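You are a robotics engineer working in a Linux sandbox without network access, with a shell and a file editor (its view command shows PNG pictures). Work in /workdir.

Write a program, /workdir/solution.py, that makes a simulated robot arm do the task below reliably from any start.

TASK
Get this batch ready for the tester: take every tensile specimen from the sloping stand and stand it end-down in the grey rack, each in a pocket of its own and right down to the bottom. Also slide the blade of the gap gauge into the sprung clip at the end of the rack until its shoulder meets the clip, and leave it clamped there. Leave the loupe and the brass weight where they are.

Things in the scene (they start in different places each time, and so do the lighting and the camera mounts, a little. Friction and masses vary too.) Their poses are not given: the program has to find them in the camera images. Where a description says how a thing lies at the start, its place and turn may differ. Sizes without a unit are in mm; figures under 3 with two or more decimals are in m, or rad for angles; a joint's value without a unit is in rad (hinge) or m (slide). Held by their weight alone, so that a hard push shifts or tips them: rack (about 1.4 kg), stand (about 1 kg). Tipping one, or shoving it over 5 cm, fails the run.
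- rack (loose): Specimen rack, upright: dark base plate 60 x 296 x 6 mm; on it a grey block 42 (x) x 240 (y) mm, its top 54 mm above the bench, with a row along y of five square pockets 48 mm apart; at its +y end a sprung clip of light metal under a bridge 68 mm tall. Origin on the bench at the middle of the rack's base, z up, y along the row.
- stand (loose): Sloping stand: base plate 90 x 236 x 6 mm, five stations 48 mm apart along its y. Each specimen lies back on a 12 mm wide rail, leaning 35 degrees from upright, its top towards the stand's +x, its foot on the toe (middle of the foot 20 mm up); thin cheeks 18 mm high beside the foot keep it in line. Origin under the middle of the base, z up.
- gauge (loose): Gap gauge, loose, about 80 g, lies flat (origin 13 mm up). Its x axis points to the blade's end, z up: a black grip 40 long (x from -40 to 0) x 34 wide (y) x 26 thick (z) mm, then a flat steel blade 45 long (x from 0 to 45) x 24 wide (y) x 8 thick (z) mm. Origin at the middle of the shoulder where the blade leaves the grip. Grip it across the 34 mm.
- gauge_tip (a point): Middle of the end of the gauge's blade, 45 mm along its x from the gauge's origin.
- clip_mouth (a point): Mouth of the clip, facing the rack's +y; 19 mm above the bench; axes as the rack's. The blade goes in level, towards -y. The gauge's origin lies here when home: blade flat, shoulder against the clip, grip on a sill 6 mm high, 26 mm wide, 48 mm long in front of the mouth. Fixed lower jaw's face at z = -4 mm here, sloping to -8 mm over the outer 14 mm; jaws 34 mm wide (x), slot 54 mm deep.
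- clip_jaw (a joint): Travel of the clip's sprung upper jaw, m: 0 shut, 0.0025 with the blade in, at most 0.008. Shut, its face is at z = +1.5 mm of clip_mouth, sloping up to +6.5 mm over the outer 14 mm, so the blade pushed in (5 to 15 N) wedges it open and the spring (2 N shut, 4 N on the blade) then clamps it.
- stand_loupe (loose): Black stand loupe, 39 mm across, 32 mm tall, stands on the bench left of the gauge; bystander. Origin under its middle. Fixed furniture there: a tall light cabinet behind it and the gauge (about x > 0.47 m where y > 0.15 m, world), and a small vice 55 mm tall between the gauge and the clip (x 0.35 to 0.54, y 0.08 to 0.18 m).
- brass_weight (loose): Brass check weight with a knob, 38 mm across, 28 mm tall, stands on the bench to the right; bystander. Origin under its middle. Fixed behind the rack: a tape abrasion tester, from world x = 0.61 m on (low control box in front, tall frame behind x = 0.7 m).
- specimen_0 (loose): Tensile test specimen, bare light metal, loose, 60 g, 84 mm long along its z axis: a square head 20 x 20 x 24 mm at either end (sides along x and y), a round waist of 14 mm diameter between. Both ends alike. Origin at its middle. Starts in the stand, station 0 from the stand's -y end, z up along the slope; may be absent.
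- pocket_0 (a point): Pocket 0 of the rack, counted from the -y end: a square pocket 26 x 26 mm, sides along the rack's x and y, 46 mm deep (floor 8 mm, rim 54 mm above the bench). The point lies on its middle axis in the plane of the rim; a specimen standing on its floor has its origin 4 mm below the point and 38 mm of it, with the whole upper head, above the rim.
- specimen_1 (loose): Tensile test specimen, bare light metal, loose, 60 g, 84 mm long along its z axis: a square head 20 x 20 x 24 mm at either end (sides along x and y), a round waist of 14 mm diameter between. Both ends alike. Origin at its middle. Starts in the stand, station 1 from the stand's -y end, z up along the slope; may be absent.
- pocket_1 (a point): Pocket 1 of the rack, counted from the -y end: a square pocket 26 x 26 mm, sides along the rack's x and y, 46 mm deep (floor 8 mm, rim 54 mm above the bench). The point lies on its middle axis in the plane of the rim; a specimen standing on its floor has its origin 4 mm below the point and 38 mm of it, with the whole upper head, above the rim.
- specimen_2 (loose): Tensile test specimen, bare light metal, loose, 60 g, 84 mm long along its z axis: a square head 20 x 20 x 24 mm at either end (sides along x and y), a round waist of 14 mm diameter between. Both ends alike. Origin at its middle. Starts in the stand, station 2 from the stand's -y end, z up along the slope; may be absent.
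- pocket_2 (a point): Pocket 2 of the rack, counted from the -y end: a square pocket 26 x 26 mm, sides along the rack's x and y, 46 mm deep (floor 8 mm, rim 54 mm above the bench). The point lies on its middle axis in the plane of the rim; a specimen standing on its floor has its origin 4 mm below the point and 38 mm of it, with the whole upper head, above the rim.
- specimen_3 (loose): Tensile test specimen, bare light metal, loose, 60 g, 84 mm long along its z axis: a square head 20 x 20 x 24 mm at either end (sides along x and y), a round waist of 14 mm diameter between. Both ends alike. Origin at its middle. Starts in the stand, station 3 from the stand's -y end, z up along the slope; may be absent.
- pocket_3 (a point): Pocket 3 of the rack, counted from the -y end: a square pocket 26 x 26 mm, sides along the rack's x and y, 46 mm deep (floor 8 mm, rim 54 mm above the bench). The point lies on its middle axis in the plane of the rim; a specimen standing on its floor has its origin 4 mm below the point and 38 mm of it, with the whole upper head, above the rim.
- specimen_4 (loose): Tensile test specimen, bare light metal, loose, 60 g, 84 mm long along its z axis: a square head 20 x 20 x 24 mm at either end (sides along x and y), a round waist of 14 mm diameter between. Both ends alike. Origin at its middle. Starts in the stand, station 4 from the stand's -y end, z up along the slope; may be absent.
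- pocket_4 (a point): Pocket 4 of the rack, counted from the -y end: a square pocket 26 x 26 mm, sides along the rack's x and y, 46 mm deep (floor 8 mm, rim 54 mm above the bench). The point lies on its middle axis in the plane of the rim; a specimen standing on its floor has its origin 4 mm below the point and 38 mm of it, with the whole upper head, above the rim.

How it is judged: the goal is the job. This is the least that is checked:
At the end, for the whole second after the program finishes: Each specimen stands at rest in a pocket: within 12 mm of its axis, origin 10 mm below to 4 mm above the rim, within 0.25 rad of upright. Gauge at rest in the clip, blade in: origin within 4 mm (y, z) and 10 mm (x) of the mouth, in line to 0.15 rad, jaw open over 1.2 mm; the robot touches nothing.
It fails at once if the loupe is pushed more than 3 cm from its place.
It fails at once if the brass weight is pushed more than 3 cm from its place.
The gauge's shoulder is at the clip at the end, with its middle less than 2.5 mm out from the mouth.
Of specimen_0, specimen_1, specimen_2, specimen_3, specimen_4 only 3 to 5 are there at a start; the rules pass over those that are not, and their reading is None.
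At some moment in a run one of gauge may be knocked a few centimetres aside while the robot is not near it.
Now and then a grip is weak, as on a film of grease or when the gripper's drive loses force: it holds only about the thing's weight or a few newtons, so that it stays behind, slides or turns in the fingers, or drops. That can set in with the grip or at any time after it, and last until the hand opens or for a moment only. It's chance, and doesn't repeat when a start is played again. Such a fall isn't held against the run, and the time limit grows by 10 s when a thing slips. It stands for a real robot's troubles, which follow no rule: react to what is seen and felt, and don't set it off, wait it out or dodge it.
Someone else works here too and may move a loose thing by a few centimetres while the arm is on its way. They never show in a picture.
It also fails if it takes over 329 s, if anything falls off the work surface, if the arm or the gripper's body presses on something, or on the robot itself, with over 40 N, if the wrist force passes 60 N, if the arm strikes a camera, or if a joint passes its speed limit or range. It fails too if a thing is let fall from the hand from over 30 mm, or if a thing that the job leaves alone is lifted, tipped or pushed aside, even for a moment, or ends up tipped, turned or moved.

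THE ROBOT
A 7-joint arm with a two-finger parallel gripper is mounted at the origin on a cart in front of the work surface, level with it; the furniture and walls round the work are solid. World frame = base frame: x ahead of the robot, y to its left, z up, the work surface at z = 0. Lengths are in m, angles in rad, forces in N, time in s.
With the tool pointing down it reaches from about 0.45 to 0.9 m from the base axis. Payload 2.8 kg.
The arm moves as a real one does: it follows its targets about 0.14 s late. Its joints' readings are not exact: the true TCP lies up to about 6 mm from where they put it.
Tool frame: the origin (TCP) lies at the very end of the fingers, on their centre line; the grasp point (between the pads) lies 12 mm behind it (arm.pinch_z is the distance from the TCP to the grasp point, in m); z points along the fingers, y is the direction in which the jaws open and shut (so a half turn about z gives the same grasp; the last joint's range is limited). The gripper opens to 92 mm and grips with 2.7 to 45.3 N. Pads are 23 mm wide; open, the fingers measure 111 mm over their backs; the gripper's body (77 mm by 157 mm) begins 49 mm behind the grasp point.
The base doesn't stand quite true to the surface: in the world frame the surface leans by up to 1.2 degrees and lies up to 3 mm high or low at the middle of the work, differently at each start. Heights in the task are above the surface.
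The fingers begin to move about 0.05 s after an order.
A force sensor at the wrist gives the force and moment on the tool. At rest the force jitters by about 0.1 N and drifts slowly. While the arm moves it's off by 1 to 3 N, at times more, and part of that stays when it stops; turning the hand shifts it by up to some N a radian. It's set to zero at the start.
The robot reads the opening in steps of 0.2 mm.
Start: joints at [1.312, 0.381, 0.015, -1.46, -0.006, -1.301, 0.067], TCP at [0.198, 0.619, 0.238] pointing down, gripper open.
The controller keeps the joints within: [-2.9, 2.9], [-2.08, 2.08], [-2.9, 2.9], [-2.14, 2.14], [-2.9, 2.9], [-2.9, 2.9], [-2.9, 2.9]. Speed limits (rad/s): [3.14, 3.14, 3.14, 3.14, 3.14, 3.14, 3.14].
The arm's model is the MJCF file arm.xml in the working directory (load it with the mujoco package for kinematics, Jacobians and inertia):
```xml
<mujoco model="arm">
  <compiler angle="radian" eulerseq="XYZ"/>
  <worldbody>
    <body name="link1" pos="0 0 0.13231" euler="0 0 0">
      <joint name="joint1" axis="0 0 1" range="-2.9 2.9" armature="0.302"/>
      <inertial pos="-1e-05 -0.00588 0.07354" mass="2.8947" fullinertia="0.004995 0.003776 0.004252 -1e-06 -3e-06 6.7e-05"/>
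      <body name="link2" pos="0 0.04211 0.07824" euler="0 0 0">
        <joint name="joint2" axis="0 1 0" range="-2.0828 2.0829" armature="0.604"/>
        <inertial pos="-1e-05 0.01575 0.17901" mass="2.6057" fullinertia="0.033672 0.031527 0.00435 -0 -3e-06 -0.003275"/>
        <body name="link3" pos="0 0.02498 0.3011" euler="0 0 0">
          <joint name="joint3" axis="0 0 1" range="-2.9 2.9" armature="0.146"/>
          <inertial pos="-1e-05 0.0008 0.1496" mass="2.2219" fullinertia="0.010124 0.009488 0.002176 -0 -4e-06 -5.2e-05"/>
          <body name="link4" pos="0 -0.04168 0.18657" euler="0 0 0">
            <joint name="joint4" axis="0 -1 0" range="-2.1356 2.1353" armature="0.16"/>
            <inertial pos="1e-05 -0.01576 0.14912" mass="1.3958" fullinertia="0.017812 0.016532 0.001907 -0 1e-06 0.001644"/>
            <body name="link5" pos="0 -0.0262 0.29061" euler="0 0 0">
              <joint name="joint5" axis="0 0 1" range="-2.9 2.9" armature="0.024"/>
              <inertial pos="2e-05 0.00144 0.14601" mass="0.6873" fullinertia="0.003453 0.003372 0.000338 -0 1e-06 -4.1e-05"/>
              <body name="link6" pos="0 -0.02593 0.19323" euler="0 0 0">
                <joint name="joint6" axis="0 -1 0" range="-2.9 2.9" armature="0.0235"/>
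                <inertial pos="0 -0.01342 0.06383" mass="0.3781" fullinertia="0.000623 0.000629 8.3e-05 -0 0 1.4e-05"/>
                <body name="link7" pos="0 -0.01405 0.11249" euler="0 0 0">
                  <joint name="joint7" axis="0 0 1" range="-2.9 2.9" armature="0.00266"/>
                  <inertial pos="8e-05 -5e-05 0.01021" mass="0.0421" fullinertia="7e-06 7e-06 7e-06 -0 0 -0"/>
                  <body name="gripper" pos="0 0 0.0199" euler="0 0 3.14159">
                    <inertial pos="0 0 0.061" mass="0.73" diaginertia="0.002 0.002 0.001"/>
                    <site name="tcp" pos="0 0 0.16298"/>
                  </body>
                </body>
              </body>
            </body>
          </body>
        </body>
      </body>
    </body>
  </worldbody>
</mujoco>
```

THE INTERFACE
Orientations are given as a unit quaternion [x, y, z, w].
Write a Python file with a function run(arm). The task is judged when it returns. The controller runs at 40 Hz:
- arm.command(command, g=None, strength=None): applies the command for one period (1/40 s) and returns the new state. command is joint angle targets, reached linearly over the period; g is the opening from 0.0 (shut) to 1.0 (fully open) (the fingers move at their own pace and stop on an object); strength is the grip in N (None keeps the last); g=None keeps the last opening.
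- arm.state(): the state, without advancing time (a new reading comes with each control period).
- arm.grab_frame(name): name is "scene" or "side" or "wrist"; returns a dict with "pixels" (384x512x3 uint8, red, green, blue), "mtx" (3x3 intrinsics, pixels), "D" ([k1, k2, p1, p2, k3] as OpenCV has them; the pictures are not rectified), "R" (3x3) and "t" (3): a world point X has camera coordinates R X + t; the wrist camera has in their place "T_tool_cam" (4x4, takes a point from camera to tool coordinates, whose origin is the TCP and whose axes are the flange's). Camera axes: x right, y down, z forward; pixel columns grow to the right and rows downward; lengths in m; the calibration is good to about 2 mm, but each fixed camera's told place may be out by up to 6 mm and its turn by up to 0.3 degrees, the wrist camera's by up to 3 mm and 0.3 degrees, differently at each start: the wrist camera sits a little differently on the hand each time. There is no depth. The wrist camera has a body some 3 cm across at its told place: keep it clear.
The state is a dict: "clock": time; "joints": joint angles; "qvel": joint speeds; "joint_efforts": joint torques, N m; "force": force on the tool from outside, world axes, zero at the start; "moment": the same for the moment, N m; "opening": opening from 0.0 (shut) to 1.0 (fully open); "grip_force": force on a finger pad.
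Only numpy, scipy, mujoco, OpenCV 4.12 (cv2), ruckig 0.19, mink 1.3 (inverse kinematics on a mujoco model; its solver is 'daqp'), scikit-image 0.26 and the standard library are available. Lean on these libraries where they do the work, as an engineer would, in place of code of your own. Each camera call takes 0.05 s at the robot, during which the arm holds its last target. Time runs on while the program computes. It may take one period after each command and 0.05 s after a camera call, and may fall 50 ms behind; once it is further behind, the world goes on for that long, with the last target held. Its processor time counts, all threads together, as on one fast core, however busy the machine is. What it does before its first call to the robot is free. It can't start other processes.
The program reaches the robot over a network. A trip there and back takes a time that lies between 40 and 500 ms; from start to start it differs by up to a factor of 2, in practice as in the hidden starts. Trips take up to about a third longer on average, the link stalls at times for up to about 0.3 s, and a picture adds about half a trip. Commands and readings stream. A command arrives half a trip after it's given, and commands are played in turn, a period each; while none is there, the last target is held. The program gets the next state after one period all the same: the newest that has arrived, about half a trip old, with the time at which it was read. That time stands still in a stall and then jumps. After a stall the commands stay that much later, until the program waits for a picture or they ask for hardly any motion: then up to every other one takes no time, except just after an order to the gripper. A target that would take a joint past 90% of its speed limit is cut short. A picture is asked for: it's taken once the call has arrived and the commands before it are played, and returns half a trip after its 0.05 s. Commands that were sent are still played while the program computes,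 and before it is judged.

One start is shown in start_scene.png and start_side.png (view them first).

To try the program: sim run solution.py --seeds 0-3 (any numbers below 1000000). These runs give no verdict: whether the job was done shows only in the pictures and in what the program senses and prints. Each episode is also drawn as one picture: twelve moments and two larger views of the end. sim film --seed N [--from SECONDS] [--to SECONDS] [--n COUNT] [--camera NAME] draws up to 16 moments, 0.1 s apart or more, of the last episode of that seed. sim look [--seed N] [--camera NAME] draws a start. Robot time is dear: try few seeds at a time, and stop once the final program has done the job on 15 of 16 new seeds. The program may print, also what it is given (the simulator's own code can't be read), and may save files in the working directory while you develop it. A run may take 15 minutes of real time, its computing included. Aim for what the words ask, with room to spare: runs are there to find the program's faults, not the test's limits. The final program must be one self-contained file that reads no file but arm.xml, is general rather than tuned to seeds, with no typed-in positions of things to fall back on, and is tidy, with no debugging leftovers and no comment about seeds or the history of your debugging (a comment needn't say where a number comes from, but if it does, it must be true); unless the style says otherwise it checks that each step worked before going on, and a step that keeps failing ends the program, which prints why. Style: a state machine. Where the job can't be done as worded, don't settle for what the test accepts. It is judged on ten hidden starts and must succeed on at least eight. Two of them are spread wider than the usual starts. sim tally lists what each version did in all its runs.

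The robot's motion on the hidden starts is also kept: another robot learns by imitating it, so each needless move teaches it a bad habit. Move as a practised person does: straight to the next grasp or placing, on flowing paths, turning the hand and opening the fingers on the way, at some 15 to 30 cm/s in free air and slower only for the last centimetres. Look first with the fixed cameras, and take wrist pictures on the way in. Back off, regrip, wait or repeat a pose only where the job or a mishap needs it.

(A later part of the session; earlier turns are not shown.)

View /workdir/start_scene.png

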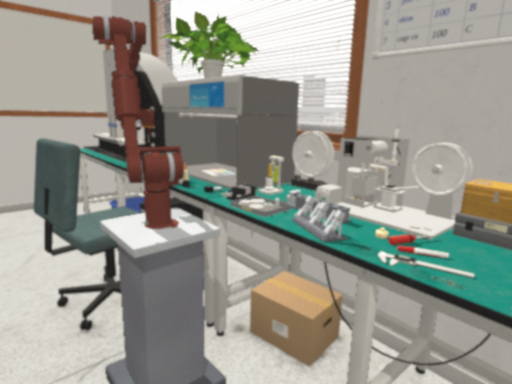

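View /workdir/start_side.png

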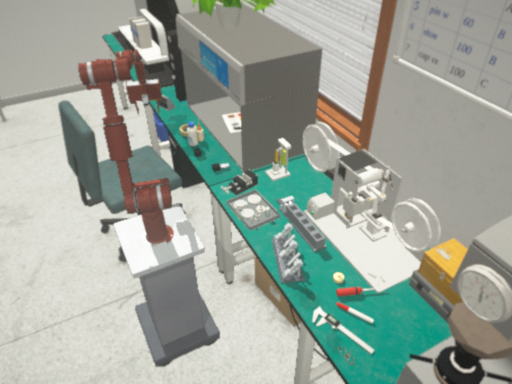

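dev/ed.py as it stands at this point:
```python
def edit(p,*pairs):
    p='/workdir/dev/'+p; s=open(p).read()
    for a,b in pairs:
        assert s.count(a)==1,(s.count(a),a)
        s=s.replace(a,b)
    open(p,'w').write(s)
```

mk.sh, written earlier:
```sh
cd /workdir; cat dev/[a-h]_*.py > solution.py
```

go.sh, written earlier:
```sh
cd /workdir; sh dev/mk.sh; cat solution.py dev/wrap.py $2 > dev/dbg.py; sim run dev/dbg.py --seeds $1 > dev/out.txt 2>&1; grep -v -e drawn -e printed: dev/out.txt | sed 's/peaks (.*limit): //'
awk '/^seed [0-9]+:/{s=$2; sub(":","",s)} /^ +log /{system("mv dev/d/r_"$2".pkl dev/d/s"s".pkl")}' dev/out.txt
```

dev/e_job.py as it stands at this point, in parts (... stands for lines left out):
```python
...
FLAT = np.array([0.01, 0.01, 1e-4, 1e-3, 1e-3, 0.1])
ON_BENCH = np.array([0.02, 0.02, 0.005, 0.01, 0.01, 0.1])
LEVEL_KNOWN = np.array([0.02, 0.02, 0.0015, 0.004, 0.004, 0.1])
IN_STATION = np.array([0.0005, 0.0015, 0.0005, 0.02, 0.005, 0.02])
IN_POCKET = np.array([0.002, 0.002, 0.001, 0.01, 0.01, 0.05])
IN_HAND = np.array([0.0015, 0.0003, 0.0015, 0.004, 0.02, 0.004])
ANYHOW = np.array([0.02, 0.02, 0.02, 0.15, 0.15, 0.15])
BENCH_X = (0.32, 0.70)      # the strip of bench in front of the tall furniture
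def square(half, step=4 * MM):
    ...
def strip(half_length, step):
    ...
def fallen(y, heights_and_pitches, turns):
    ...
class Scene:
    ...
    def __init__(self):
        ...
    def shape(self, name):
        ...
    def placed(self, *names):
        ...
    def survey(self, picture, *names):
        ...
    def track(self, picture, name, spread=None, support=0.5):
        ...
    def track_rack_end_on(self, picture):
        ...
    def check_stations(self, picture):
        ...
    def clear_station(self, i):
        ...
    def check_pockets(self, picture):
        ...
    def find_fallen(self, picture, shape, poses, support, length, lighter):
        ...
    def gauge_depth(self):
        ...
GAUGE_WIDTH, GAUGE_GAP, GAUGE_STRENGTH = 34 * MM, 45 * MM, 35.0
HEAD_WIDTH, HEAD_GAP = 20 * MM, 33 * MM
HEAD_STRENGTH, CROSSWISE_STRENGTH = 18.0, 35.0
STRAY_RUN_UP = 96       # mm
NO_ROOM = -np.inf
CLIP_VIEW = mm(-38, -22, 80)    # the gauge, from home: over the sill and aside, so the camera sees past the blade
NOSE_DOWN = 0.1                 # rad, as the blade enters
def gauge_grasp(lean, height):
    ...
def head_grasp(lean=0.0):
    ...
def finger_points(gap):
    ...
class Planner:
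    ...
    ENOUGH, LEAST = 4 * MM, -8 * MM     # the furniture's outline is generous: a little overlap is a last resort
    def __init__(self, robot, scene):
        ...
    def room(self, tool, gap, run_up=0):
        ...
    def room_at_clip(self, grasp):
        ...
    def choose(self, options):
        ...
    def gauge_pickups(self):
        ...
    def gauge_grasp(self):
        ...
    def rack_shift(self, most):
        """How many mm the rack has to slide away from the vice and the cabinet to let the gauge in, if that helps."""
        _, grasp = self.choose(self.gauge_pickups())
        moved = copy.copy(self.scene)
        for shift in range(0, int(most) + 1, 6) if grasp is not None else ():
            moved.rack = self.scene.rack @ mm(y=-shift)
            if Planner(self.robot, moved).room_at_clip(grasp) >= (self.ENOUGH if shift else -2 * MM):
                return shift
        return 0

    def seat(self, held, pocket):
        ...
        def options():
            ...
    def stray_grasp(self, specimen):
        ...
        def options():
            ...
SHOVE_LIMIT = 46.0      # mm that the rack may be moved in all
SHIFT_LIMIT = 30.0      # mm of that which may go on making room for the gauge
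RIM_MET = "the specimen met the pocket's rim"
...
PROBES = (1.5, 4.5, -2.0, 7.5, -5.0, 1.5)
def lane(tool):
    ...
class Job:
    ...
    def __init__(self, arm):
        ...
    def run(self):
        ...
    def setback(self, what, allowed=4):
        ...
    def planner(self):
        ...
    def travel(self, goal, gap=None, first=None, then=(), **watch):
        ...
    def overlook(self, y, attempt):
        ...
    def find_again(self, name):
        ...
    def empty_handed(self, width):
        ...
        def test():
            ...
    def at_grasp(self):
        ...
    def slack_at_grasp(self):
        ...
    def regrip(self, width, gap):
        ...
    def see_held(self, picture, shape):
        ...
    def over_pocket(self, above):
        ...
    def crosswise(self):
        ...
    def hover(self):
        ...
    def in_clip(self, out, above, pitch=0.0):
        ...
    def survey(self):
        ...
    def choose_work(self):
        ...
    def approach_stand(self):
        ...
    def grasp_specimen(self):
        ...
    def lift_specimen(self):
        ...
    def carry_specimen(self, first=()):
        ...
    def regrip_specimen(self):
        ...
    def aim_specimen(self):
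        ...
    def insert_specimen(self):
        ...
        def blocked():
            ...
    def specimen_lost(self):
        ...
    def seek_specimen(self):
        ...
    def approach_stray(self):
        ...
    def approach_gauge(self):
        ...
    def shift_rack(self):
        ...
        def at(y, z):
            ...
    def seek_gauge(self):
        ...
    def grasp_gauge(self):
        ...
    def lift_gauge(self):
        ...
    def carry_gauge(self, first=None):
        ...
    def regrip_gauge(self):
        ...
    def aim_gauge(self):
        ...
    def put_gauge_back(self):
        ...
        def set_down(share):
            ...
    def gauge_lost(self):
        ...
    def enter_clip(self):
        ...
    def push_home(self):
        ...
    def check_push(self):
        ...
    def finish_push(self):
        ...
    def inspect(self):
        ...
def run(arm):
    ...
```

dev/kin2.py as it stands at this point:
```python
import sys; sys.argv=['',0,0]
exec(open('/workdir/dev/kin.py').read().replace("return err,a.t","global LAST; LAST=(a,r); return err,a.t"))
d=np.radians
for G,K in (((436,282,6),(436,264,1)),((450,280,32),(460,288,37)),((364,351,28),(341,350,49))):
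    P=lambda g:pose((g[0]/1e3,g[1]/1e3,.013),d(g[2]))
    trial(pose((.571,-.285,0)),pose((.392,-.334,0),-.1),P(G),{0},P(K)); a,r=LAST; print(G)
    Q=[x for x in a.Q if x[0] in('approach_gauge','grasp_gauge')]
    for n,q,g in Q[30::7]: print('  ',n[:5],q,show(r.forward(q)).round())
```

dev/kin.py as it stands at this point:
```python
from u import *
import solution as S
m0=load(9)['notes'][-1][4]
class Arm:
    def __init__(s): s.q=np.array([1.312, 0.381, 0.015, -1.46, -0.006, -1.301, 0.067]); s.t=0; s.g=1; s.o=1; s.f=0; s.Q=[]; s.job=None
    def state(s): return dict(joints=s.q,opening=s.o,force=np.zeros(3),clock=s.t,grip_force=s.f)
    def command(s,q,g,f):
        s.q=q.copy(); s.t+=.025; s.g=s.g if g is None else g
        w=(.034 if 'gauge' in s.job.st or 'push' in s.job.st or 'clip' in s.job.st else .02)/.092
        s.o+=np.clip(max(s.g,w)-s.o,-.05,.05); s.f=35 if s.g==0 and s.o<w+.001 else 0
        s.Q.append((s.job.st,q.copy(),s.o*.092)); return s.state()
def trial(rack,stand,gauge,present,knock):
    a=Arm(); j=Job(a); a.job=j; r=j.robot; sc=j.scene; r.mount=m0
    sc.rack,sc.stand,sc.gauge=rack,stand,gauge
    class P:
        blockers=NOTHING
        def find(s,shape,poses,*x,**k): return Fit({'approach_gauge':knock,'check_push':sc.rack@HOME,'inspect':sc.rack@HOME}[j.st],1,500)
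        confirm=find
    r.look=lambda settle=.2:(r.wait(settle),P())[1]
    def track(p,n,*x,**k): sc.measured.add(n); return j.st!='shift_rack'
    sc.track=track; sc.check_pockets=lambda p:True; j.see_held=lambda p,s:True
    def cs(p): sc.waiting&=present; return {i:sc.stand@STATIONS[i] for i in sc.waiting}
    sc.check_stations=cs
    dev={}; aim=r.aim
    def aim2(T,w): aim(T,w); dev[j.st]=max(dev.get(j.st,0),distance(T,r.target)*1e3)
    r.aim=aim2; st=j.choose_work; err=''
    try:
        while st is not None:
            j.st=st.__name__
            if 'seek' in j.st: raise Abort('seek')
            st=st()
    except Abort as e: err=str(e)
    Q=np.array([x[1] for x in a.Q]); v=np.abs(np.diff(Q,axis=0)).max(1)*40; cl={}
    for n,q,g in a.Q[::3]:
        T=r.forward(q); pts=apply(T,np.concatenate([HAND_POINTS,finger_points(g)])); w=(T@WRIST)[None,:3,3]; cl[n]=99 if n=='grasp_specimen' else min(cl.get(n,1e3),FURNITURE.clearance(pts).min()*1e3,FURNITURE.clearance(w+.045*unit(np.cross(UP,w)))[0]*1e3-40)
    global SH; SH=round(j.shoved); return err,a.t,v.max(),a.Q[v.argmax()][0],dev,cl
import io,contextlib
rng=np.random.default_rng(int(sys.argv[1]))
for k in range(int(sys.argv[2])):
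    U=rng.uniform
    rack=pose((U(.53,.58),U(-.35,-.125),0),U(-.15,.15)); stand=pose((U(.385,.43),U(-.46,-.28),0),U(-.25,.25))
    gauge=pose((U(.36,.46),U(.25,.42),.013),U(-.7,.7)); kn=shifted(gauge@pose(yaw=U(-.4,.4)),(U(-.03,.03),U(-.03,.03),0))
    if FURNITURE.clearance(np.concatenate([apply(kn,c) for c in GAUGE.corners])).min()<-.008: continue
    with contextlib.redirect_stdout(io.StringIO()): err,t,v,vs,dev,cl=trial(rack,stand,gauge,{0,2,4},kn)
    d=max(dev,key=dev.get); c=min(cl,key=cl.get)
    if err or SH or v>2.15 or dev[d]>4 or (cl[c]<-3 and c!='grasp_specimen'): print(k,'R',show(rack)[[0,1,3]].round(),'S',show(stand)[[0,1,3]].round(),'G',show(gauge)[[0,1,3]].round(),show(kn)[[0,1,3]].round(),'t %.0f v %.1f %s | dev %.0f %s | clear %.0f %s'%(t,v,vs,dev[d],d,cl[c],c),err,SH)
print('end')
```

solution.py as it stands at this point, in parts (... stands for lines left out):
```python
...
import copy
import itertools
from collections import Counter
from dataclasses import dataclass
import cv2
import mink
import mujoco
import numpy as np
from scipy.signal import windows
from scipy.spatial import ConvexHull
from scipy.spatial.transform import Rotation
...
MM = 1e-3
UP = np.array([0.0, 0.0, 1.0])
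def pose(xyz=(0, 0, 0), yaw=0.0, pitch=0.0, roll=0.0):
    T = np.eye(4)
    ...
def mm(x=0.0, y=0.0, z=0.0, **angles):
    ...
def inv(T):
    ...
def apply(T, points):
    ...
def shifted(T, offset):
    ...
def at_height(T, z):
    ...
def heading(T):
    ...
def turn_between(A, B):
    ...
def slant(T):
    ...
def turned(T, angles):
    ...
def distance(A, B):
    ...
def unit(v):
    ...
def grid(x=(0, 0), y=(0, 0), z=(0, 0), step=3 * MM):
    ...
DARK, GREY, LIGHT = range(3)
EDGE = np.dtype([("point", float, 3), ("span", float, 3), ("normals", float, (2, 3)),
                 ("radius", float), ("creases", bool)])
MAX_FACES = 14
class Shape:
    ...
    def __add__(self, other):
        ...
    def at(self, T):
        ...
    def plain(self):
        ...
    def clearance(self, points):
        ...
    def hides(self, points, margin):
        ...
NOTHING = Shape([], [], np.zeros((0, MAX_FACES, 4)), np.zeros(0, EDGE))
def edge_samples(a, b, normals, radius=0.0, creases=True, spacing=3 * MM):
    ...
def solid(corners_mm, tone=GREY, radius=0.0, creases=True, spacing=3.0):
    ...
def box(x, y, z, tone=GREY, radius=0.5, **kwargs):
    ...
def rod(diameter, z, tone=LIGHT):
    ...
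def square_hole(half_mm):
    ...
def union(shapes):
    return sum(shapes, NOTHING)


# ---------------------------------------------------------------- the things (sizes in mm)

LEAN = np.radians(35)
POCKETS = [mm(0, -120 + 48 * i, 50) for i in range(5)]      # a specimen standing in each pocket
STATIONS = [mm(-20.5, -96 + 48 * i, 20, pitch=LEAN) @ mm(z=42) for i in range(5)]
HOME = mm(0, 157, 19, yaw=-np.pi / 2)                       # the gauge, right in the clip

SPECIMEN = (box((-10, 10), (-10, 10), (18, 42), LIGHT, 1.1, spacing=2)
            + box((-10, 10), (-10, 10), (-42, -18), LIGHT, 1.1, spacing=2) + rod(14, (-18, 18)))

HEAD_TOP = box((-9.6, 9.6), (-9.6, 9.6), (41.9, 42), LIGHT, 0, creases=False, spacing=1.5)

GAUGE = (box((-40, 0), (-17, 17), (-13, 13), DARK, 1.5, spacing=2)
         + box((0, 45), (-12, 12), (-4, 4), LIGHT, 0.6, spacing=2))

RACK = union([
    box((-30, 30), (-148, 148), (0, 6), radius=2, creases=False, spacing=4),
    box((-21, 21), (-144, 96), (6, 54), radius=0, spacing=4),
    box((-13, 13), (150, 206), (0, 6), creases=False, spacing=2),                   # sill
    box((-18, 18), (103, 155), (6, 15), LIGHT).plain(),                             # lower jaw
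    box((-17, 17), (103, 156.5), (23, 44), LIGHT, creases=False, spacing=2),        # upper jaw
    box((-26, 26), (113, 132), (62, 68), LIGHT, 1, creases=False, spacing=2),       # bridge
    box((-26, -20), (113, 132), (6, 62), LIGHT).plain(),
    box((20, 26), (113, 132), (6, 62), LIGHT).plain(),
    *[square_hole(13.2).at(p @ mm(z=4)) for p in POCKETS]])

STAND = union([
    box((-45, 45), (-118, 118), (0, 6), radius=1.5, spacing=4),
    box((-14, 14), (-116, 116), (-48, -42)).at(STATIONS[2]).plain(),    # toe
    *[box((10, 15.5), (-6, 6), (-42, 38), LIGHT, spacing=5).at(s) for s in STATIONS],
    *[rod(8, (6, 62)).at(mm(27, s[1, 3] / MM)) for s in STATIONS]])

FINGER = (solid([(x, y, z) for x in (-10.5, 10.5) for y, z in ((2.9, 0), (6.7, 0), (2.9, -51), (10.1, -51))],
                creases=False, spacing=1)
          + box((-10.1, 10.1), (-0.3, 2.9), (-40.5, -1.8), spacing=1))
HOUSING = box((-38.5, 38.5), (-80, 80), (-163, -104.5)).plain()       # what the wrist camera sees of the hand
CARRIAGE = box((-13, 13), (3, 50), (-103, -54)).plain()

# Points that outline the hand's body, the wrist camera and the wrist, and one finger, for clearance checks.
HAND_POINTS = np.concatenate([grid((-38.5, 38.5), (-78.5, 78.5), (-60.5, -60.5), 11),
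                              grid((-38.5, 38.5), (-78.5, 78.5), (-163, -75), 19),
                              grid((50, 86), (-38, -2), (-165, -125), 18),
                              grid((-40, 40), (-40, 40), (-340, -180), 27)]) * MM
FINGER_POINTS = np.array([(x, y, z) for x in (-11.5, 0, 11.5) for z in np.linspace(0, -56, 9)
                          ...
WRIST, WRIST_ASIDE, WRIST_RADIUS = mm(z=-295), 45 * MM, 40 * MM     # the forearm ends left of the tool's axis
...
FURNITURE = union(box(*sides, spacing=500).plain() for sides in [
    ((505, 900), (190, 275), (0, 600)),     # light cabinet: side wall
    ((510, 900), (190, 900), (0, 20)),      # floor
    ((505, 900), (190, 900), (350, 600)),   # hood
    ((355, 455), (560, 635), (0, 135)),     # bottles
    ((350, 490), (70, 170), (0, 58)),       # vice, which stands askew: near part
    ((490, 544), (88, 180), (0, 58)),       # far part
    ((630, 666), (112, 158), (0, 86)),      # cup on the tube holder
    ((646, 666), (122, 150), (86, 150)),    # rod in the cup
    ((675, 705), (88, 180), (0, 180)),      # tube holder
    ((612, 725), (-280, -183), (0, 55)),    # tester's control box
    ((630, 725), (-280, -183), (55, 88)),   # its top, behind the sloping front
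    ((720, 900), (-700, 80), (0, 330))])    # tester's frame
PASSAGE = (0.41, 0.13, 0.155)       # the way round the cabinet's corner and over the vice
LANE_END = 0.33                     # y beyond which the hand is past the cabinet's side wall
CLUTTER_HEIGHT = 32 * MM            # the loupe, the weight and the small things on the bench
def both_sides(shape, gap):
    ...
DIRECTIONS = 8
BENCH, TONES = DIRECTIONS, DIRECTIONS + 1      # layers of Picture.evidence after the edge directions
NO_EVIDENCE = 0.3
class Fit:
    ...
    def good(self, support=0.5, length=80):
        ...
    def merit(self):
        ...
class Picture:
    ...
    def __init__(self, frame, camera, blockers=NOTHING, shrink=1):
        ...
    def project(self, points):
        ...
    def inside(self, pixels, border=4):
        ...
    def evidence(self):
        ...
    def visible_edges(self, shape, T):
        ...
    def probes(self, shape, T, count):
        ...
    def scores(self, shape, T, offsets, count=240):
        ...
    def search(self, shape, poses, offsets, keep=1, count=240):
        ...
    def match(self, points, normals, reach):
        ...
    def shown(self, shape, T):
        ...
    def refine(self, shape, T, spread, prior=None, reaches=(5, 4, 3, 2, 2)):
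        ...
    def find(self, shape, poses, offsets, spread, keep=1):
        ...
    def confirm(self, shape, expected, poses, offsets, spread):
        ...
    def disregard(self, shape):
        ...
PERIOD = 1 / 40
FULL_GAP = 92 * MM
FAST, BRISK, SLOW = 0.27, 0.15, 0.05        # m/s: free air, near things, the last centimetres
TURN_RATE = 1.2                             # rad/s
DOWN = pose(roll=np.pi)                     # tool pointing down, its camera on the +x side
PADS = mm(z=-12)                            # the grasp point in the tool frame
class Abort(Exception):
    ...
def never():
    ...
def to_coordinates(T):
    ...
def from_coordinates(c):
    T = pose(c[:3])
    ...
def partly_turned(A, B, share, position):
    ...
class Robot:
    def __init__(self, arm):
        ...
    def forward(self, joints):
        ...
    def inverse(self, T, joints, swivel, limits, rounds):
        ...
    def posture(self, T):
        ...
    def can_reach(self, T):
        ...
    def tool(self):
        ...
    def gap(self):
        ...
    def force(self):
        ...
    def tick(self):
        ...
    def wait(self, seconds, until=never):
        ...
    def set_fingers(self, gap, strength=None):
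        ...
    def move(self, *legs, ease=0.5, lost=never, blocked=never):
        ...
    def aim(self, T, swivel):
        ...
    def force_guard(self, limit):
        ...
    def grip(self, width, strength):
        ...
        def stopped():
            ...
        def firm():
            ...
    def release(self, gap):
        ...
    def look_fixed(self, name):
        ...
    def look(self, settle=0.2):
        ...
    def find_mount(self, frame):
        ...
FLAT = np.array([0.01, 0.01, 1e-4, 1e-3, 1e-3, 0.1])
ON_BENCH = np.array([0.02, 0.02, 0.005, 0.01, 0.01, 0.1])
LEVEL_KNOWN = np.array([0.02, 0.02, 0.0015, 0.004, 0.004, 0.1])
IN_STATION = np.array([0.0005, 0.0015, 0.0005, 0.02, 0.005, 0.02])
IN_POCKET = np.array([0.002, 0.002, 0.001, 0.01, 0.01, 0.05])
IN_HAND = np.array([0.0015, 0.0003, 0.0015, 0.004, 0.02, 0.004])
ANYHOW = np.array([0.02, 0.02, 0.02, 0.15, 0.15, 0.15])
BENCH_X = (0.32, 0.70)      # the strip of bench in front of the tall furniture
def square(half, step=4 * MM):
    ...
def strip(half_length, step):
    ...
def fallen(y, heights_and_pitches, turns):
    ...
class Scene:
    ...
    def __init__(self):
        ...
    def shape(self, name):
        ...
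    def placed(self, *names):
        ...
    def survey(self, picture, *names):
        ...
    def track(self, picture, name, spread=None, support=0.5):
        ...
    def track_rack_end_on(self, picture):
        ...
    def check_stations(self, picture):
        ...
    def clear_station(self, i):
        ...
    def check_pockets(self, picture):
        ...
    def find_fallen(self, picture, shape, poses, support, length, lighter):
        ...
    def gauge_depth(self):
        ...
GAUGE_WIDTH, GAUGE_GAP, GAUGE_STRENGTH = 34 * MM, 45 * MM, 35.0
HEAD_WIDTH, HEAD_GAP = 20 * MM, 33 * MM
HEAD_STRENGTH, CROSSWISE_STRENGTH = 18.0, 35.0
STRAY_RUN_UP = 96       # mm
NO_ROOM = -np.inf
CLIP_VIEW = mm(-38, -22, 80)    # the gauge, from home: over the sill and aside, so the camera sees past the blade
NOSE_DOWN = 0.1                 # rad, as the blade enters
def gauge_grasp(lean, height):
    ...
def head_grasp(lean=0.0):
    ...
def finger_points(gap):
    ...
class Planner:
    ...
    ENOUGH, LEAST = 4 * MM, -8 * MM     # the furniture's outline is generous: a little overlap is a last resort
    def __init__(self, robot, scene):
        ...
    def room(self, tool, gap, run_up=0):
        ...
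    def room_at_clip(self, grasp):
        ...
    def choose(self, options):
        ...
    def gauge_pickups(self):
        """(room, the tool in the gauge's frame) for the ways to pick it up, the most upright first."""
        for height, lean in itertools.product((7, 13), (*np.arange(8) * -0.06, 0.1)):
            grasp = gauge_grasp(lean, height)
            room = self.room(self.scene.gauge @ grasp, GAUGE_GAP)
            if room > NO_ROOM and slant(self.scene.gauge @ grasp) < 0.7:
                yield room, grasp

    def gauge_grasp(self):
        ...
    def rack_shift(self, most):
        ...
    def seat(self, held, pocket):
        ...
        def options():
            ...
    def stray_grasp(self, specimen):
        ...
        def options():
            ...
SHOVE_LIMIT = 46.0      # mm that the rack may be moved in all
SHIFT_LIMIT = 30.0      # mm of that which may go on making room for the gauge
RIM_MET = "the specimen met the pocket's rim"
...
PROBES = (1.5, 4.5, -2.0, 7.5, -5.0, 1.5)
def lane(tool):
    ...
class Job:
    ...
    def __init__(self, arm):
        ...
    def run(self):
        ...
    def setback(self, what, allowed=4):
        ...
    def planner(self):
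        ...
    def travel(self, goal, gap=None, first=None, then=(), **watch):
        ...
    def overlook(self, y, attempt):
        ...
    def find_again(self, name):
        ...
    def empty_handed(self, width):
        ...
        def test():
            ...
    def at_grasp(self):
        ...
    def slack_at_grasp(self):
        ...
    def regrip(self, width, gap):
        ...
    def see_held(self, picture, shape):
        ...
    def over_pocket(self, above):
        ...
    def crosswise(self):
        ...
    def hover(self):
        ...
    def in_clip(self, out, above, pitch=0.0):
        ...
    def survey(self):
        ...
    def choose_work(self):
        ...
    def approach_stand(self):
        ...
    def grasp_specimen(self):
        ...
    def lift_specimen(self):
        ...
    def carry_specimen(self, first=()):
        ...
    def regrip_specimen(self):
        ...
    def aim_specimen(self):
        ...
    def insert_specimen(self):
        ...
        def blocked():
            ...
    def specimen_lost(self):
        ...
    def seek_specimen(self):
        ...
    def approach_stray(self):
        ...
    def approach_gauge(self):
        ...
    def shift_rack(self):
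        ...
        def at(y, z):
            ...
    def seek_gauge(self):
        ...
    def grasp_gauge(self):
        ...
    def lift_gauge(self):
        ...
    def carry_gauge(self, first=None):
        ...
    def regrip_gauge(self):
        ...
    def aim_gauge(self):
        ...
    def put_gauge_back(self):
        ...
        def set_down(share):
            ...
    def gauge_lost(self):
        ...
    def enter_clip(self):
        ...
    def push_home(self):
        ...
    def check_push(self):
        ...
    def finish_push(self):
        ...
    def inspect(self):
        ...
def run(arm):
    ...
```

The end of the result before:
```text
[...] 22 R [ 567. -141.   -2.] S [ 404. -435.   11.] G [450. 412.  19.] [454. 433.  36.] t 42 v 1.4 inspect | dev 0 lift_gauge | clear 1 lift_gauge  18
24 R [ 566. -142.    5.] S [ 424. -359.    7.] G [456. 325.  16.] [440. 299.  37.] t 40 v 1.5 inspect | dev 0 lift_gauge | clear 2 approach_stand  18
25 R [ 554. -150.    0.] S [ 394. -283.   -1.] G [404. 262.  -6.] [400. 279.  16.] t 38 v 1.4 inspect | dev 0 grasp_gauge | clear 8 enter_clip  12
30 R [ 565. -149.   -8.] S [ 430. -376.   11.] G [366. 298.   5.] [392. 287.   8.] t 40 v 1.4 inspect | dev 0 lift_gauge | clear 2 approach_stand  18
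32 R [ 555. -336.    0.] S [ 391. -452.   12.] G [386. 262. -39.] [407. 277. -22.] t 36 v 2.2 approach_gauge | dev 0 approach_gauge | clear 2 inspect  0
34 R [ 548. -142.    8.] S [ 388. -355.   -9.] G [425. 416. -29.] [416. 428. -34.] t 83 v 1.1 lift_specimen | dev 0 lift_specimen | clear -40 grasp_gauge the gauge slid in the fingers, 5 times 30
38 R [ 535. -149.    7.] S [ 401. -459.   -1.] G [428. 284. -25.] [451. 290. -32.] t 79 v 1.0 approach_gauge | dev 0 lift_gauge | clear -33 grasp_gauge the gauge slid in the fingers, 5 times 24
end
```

```bash
cd /workdir && python - <<'E'
import sys; sys.path.insert(0,'dev')
from ed import edit
edit('e_job.py',
("""        moved = copy.copy(self.scene)
        for shift in range(0, int(most) + 1, 6) if grasp is not None else ():
            moved.rack = self.scene.rack @ mm(y=-shift)
            if Planner(self.robot, moved).room_at_clip(grasp) >= (self.ENOUGH if shift else -2 * MM):
                return shift
        return 0
""","""        if grasp is None or self.room_at_clip(grasp) > -2 * MM:
            return 0

        def option(shift):
            moved = copy.copy(self.scene)
            moved.rack = self.scene.rack @ mm(y=-shift)
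            return Planner(self.robot, moved).room_at_clip(grasp), shift
        return self.choose(map(option, range(0, int(most) + 1, 6)))[1] or 0
"""))
s=open('/workdir/dev/kin.py').read()
s=s.replace("'check_push':sc.rack@HOME","'check_push':r.tool@j.held if j.held is not None else 0")
s=s.replace("        T=r.forward(q); pts=","        T=r.forward(q); pts=").replace("    global SH;","""    global WHO; WHO=min(((FURNITURE.planes[i,:,:3]@p.T+FURNITURE.planes[i,:,3:]).max(0).min().round(3),i,n,show(r.forward(q)).round().tolist()) for n,q,g in a.Q[::3] if 'gauge' in n for p in [apply(r.forward(q),np.concatenate([HAND_POINTS,finger_points(g)]))] for i in range(len(FURNITURE.planes)))
    global SH;""").replace("err or SH or","err or").replace("err,SH)","err,SH,WHO)")
open('/workdir/dev/kin.py','w').write(s)
E
sh dev/mk.sh; (for i in 1 2 3 4; do python dev/kin.py $i 50 > /tmp/k$i 2>&1 & done; wait); cat /tmp/k[1-4]
```

```text
22 R [ 571. -336.   -7.] S [ 428. -324.   -5.] G [373. 316. -13.] [368. 291.   4.] t 36 v 2.2 approach_gauge | dev 6 approach_gauge | clear -2 push_home  0 (np.float64(0.019), 0, 'lift_gauge', [410.0, 133.0, 151.0, -34.0, -1.0, -180.0])
45 R [ 577. -147.    4.] S [ 415. -330.    2.] G [439. 335. -22.] [463. 351. -41.] t 39 v 1.3 inspect | dev 0 lift_gauge | clear -26 grasp_gauge  12 (np.float64(-0.026), 2, 'grasp_gauge', [449.0, 361.0, 50.0, -40.0, 6.0, -180.0])
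end
8 R [ 556. -348.   -6.] S [ 394. -381.   -6.] G [421. 299.  33.] [395. 281.  54.] t 36 v 1.7 grasp_gauge | dev 0 grasp_gauge | clear -4 push_home  0 (np.float64(0.011), 4, 'grasp_gauge', [384.0, 266.0, 16.0, 54.0, -10.0, 180.0])
18 R [ 575. -135.   -6.] S [ 392. -382.    3.] G [459. 414.  39.] [465. 410.  27.] t 43 v 1.3 inspect | dev 0 lift_gauge | clear -28 grasp_gauge  30 (np.float64(-0.028), 2, 'grasp_gauge', [449.0, 402.0, 48.0, 28.0, 6.0, -180.0])
19 R [ 542. -335.   -6.] S [ 401. -444.  -10.] G [364. 356.  -1.] [366. 351. -12.] t 40 v 2.2 approach_gauge | dev 7 approach_gauge | clear 1 check_push  12 (np.float64(0.017), 0, 'approach_gauge', [408.0, 139.0, 152.0, -3.0, -2.0, -180.0])
end
5 R [ 539. -182.    4.] S [ 411. -294.   -8.] G [445. 279.  37.] [452. 307.  43.] t 35 v 1.6 inspect | dev 0 lift_gauge | clear -4 lift_gauge  0 (np.float64(-0.004), 0, 'grasp_gauge', [438.0, 295.0, 12.0, 43.0, -14.0, -180.0])
end
18 R [ 537. -169.   -4.] S [ 406. -317.   -4.] G [449. 337.  36.] [478. 350.  48.] t 35 v 1.3 inspect | dev 0 lift_gauge | clear -38 lift_gauge  0 (np.float64(-0.038), 2, 'grasp_gauge', [465.0, 336.0, 54.0, 47.0, 5.0, 180.0])
32 R [ 555. -336.    0.] S [ 391. -452.   12.] G [386. 262. -39.] [407. 277. -22.] t 36 v 2.2 approach_gauge | dev 0 approach_gauge | clear 2 inspect  0 (np.float64(0.017), 0, 'lift_gauge', [408.0, 150.0, 149.0, -44.0, -3.0, -179.0])
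end
```

```bash
cd /workdir && python - <<'E'
import sys; sys.path.insert(0,'dev')
from ed import edit
edit('e_job.py',
("""            grasp = gauge_grasp(lean, height)
            room = self.room(self.scene.gauge @ grasp, GAUGE_GAP)
            if room > NO_ROOM and slant(self.scene.gauge @ grasp) < 0.7:
""","""            grasp = gauge_grasp(lean, height)
            tool = self.scene.gauge @ grasp
            room = min(self.room(tool, GAUGE_GAP), self.room(shifted(tool, 0.1 * UP), GAUGE_GAP))
            if room > NO_ROOM and slant(tool) < 0.7:
"""))
edit('b_models.py',("grid((-40, 40), (-40, 40), (-340, -180), 27)]) * MM","""[(40 * np.cos(a), 40 * np.sin(a), z) for a in np.arange(12) * np.pi / 6
                               for z in range(-340, -170, 20)]]) * MM"""))
E
sh dev/mk.sh; awk 'length>120' solution.py; (for i in 1 2 3 4; do python dev/kin.py $i 70 > /tmp/k$i 2>&1 & done; wait); cat /tmp/k[1-4] | cut -c1-230;  sh dev/go.sh 203,100
```

```text
22 R [ 571. -336.   -7.] S [ 428. -324.   -5.] G [373. 316. -13.] [368. 291.   4.] t 36 v 2.2 approach_gauge | dev 6 approach_gauge | clear -2 push_home  0 (np.float64(0.019), 0, 'lift_gauge', [410.0, 133.0, 151.0, -34.0, -1.0, -1
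end
8 R [ 556. -348.   -6.] S [ 394. -381.   -6.] G [421. 299.  33.] [395. 281.  54.] t 36 v 1.7 grasp_gauge | dev 0 grasp_gauge | clear -4 push_home  0 (np.float64(0.011), 4, 'grasp_gauge', [384.0, 266.0, 16.0, 54.0, -10.0, 180.0])
19 R [ 542. -335.   -6.] S [ 401. -444.  -10.] G [364. 356.  -1.] [366. 351. -12.] t 40 v 2.2 approach_gauge | dev 7 approach_gauge | clear 1 check_push  12 (np.float64(0.017), 0, 'approach_gauge', [408.0, 139.0, 152.0, -3.0, -2.0
51 R [ 568. -327.   -8.] S [ 420. -339.   13.] G [390. 334.  23.] [411. 328.  28.] t 36 v 2.2 grasp_gauge | dev 4 grasp_gauge | clear 2 approach_stand  0 (np.float64(0.016), 0, 'lift_gauge', [407.0, 178.0, 145.0, -13.0, -4.0, -177
end
5 R [ 539. -182.    4.] S [ 411. -294.   -8.] G [445. 279.  37.] [452. 307.  43.] t 35 v 1.6 inspect | dev 0 lift_gauge | clear -4 lift_gauge  0 (np.float64(-0.004), 0, 'grasp_gauge', [438.0, 295.0, 12.0, 43.0, -14.0, -180.0])
58 R [ 548. -142.   -7.] S [ 391. -454.   -0.] G [420. 341.  30.] [429. 347.  39.] t 38 v 1.3 inspect | dev 0 lift_gauge | clear -5 lift_gauge  0 (np.float64(-0.005), 0, 'lift_gauge', [410.0, 217.0, 138.0, -22.0, 1.0, 178.0])
67 R [ 572. -327.   -8.] S [ 417. -359.    7.] G [453. 337.  25.] [454. 337.  32.] t 37 v 2.2 grasp_gauge | dev 0 grasp_gauge | clear 2 approach_stand  0 (np.float64(0.013), 0, 'grasp_gauge', [441.0, 329.0, 10.0, 32.0, -24.0, -180
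69 R [ 560. -344.   -3.] S [ 418. -385.    9.] G [414. 347.  14.] [385. 324.  36.] t 36 v 2.2 grasp_gauge | dev 0 grasp_gauge | clear -1 check_push  0 (np.float64(0.015), 0, 'lift_gauge', [405.0, 155.0, 149.0, -10.0, -1.0, -179.0]
end
18 R [ 537. -169.   -4.] S [ 406. -317.   -4.] G [449. 337.  36.] [478. 350.  48.] t 35 v 1.5 inspect | dev 0 lift_gauge | clear -5 lift_gauge  0 (np.float64(-0.005), 0, 'grasp_gauge', [465.0, 335.0, 8.0, 48.0, -3.0, -180.0])
32 R [ 555. -336.    0.] S [ 391. -452.   12.] G [386. 262. -39.] [407. 277. -22.] t 36 v 2.2 approach_gauge | dev 0 approach_gauge | clear 2 inspect  0 (np.float64(0.017), 0, 'lift_gauge', [408.0, 150.0, 149.0, -44.0, -3.0, -179.
60 R [ 537. -132.   -5.] S [ 389. -348.   -4.] G [435. 281.   4.] [455. 266. -13.] t 40 v 1.6 inspect | dev 0 lift_gauge | clear -7 lift_gauge  30 (np.float64(0.002), 0, 'grasp_gauge', [438.0, 270.0, 8.0, -13.0, -10.0, 180.0])
end
seed 203: ran (58.37 s, 2.29 s of it while the program computed)
  {'wrist_N': 6.75, 'joint_speed': 0.46}; upsets: ['rack was moved 23 mm at 8.6 s', 'gauge knocked at 24.3 s']
    35.5 s: the rack has to move to make room for the gauge
    52.6 s: the gauge is not home yet
      push: shoved 33.9 gauge [-15.8, 1.4, -0.3, -0.3, -0.1, -0.1] F [ 1.  -0.5 -3.6]
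      push: shoved 34.6 gauge [0.5, 2.0, 0.9, -0.1, -0.1, -0.1] F [ 0.3  0.8 -4.7]
    Done: 4 specimens in the rack and the gauge home (gap seen: -1.2 mm).
    log 1799223249.917
seed 100: ran (52.46 s, 2.14 s of it while the program computed)
  {'wrist_N': 6.51, 'joint_speed': 0.46}; upsets: ['gauge knocked at 18.3 s']
    7.7 s: the grip went slack
      push: shoved 2.5 gauge [0.1, 1.5, -0.6, 0.0, -0.1, -0.1] F [ 0.7  2.2 -3.4]
    Done: 4 specimens in the rack and the gauge home (gap seen: -1.6 mm).
    log 1799223251.703
2 run
```

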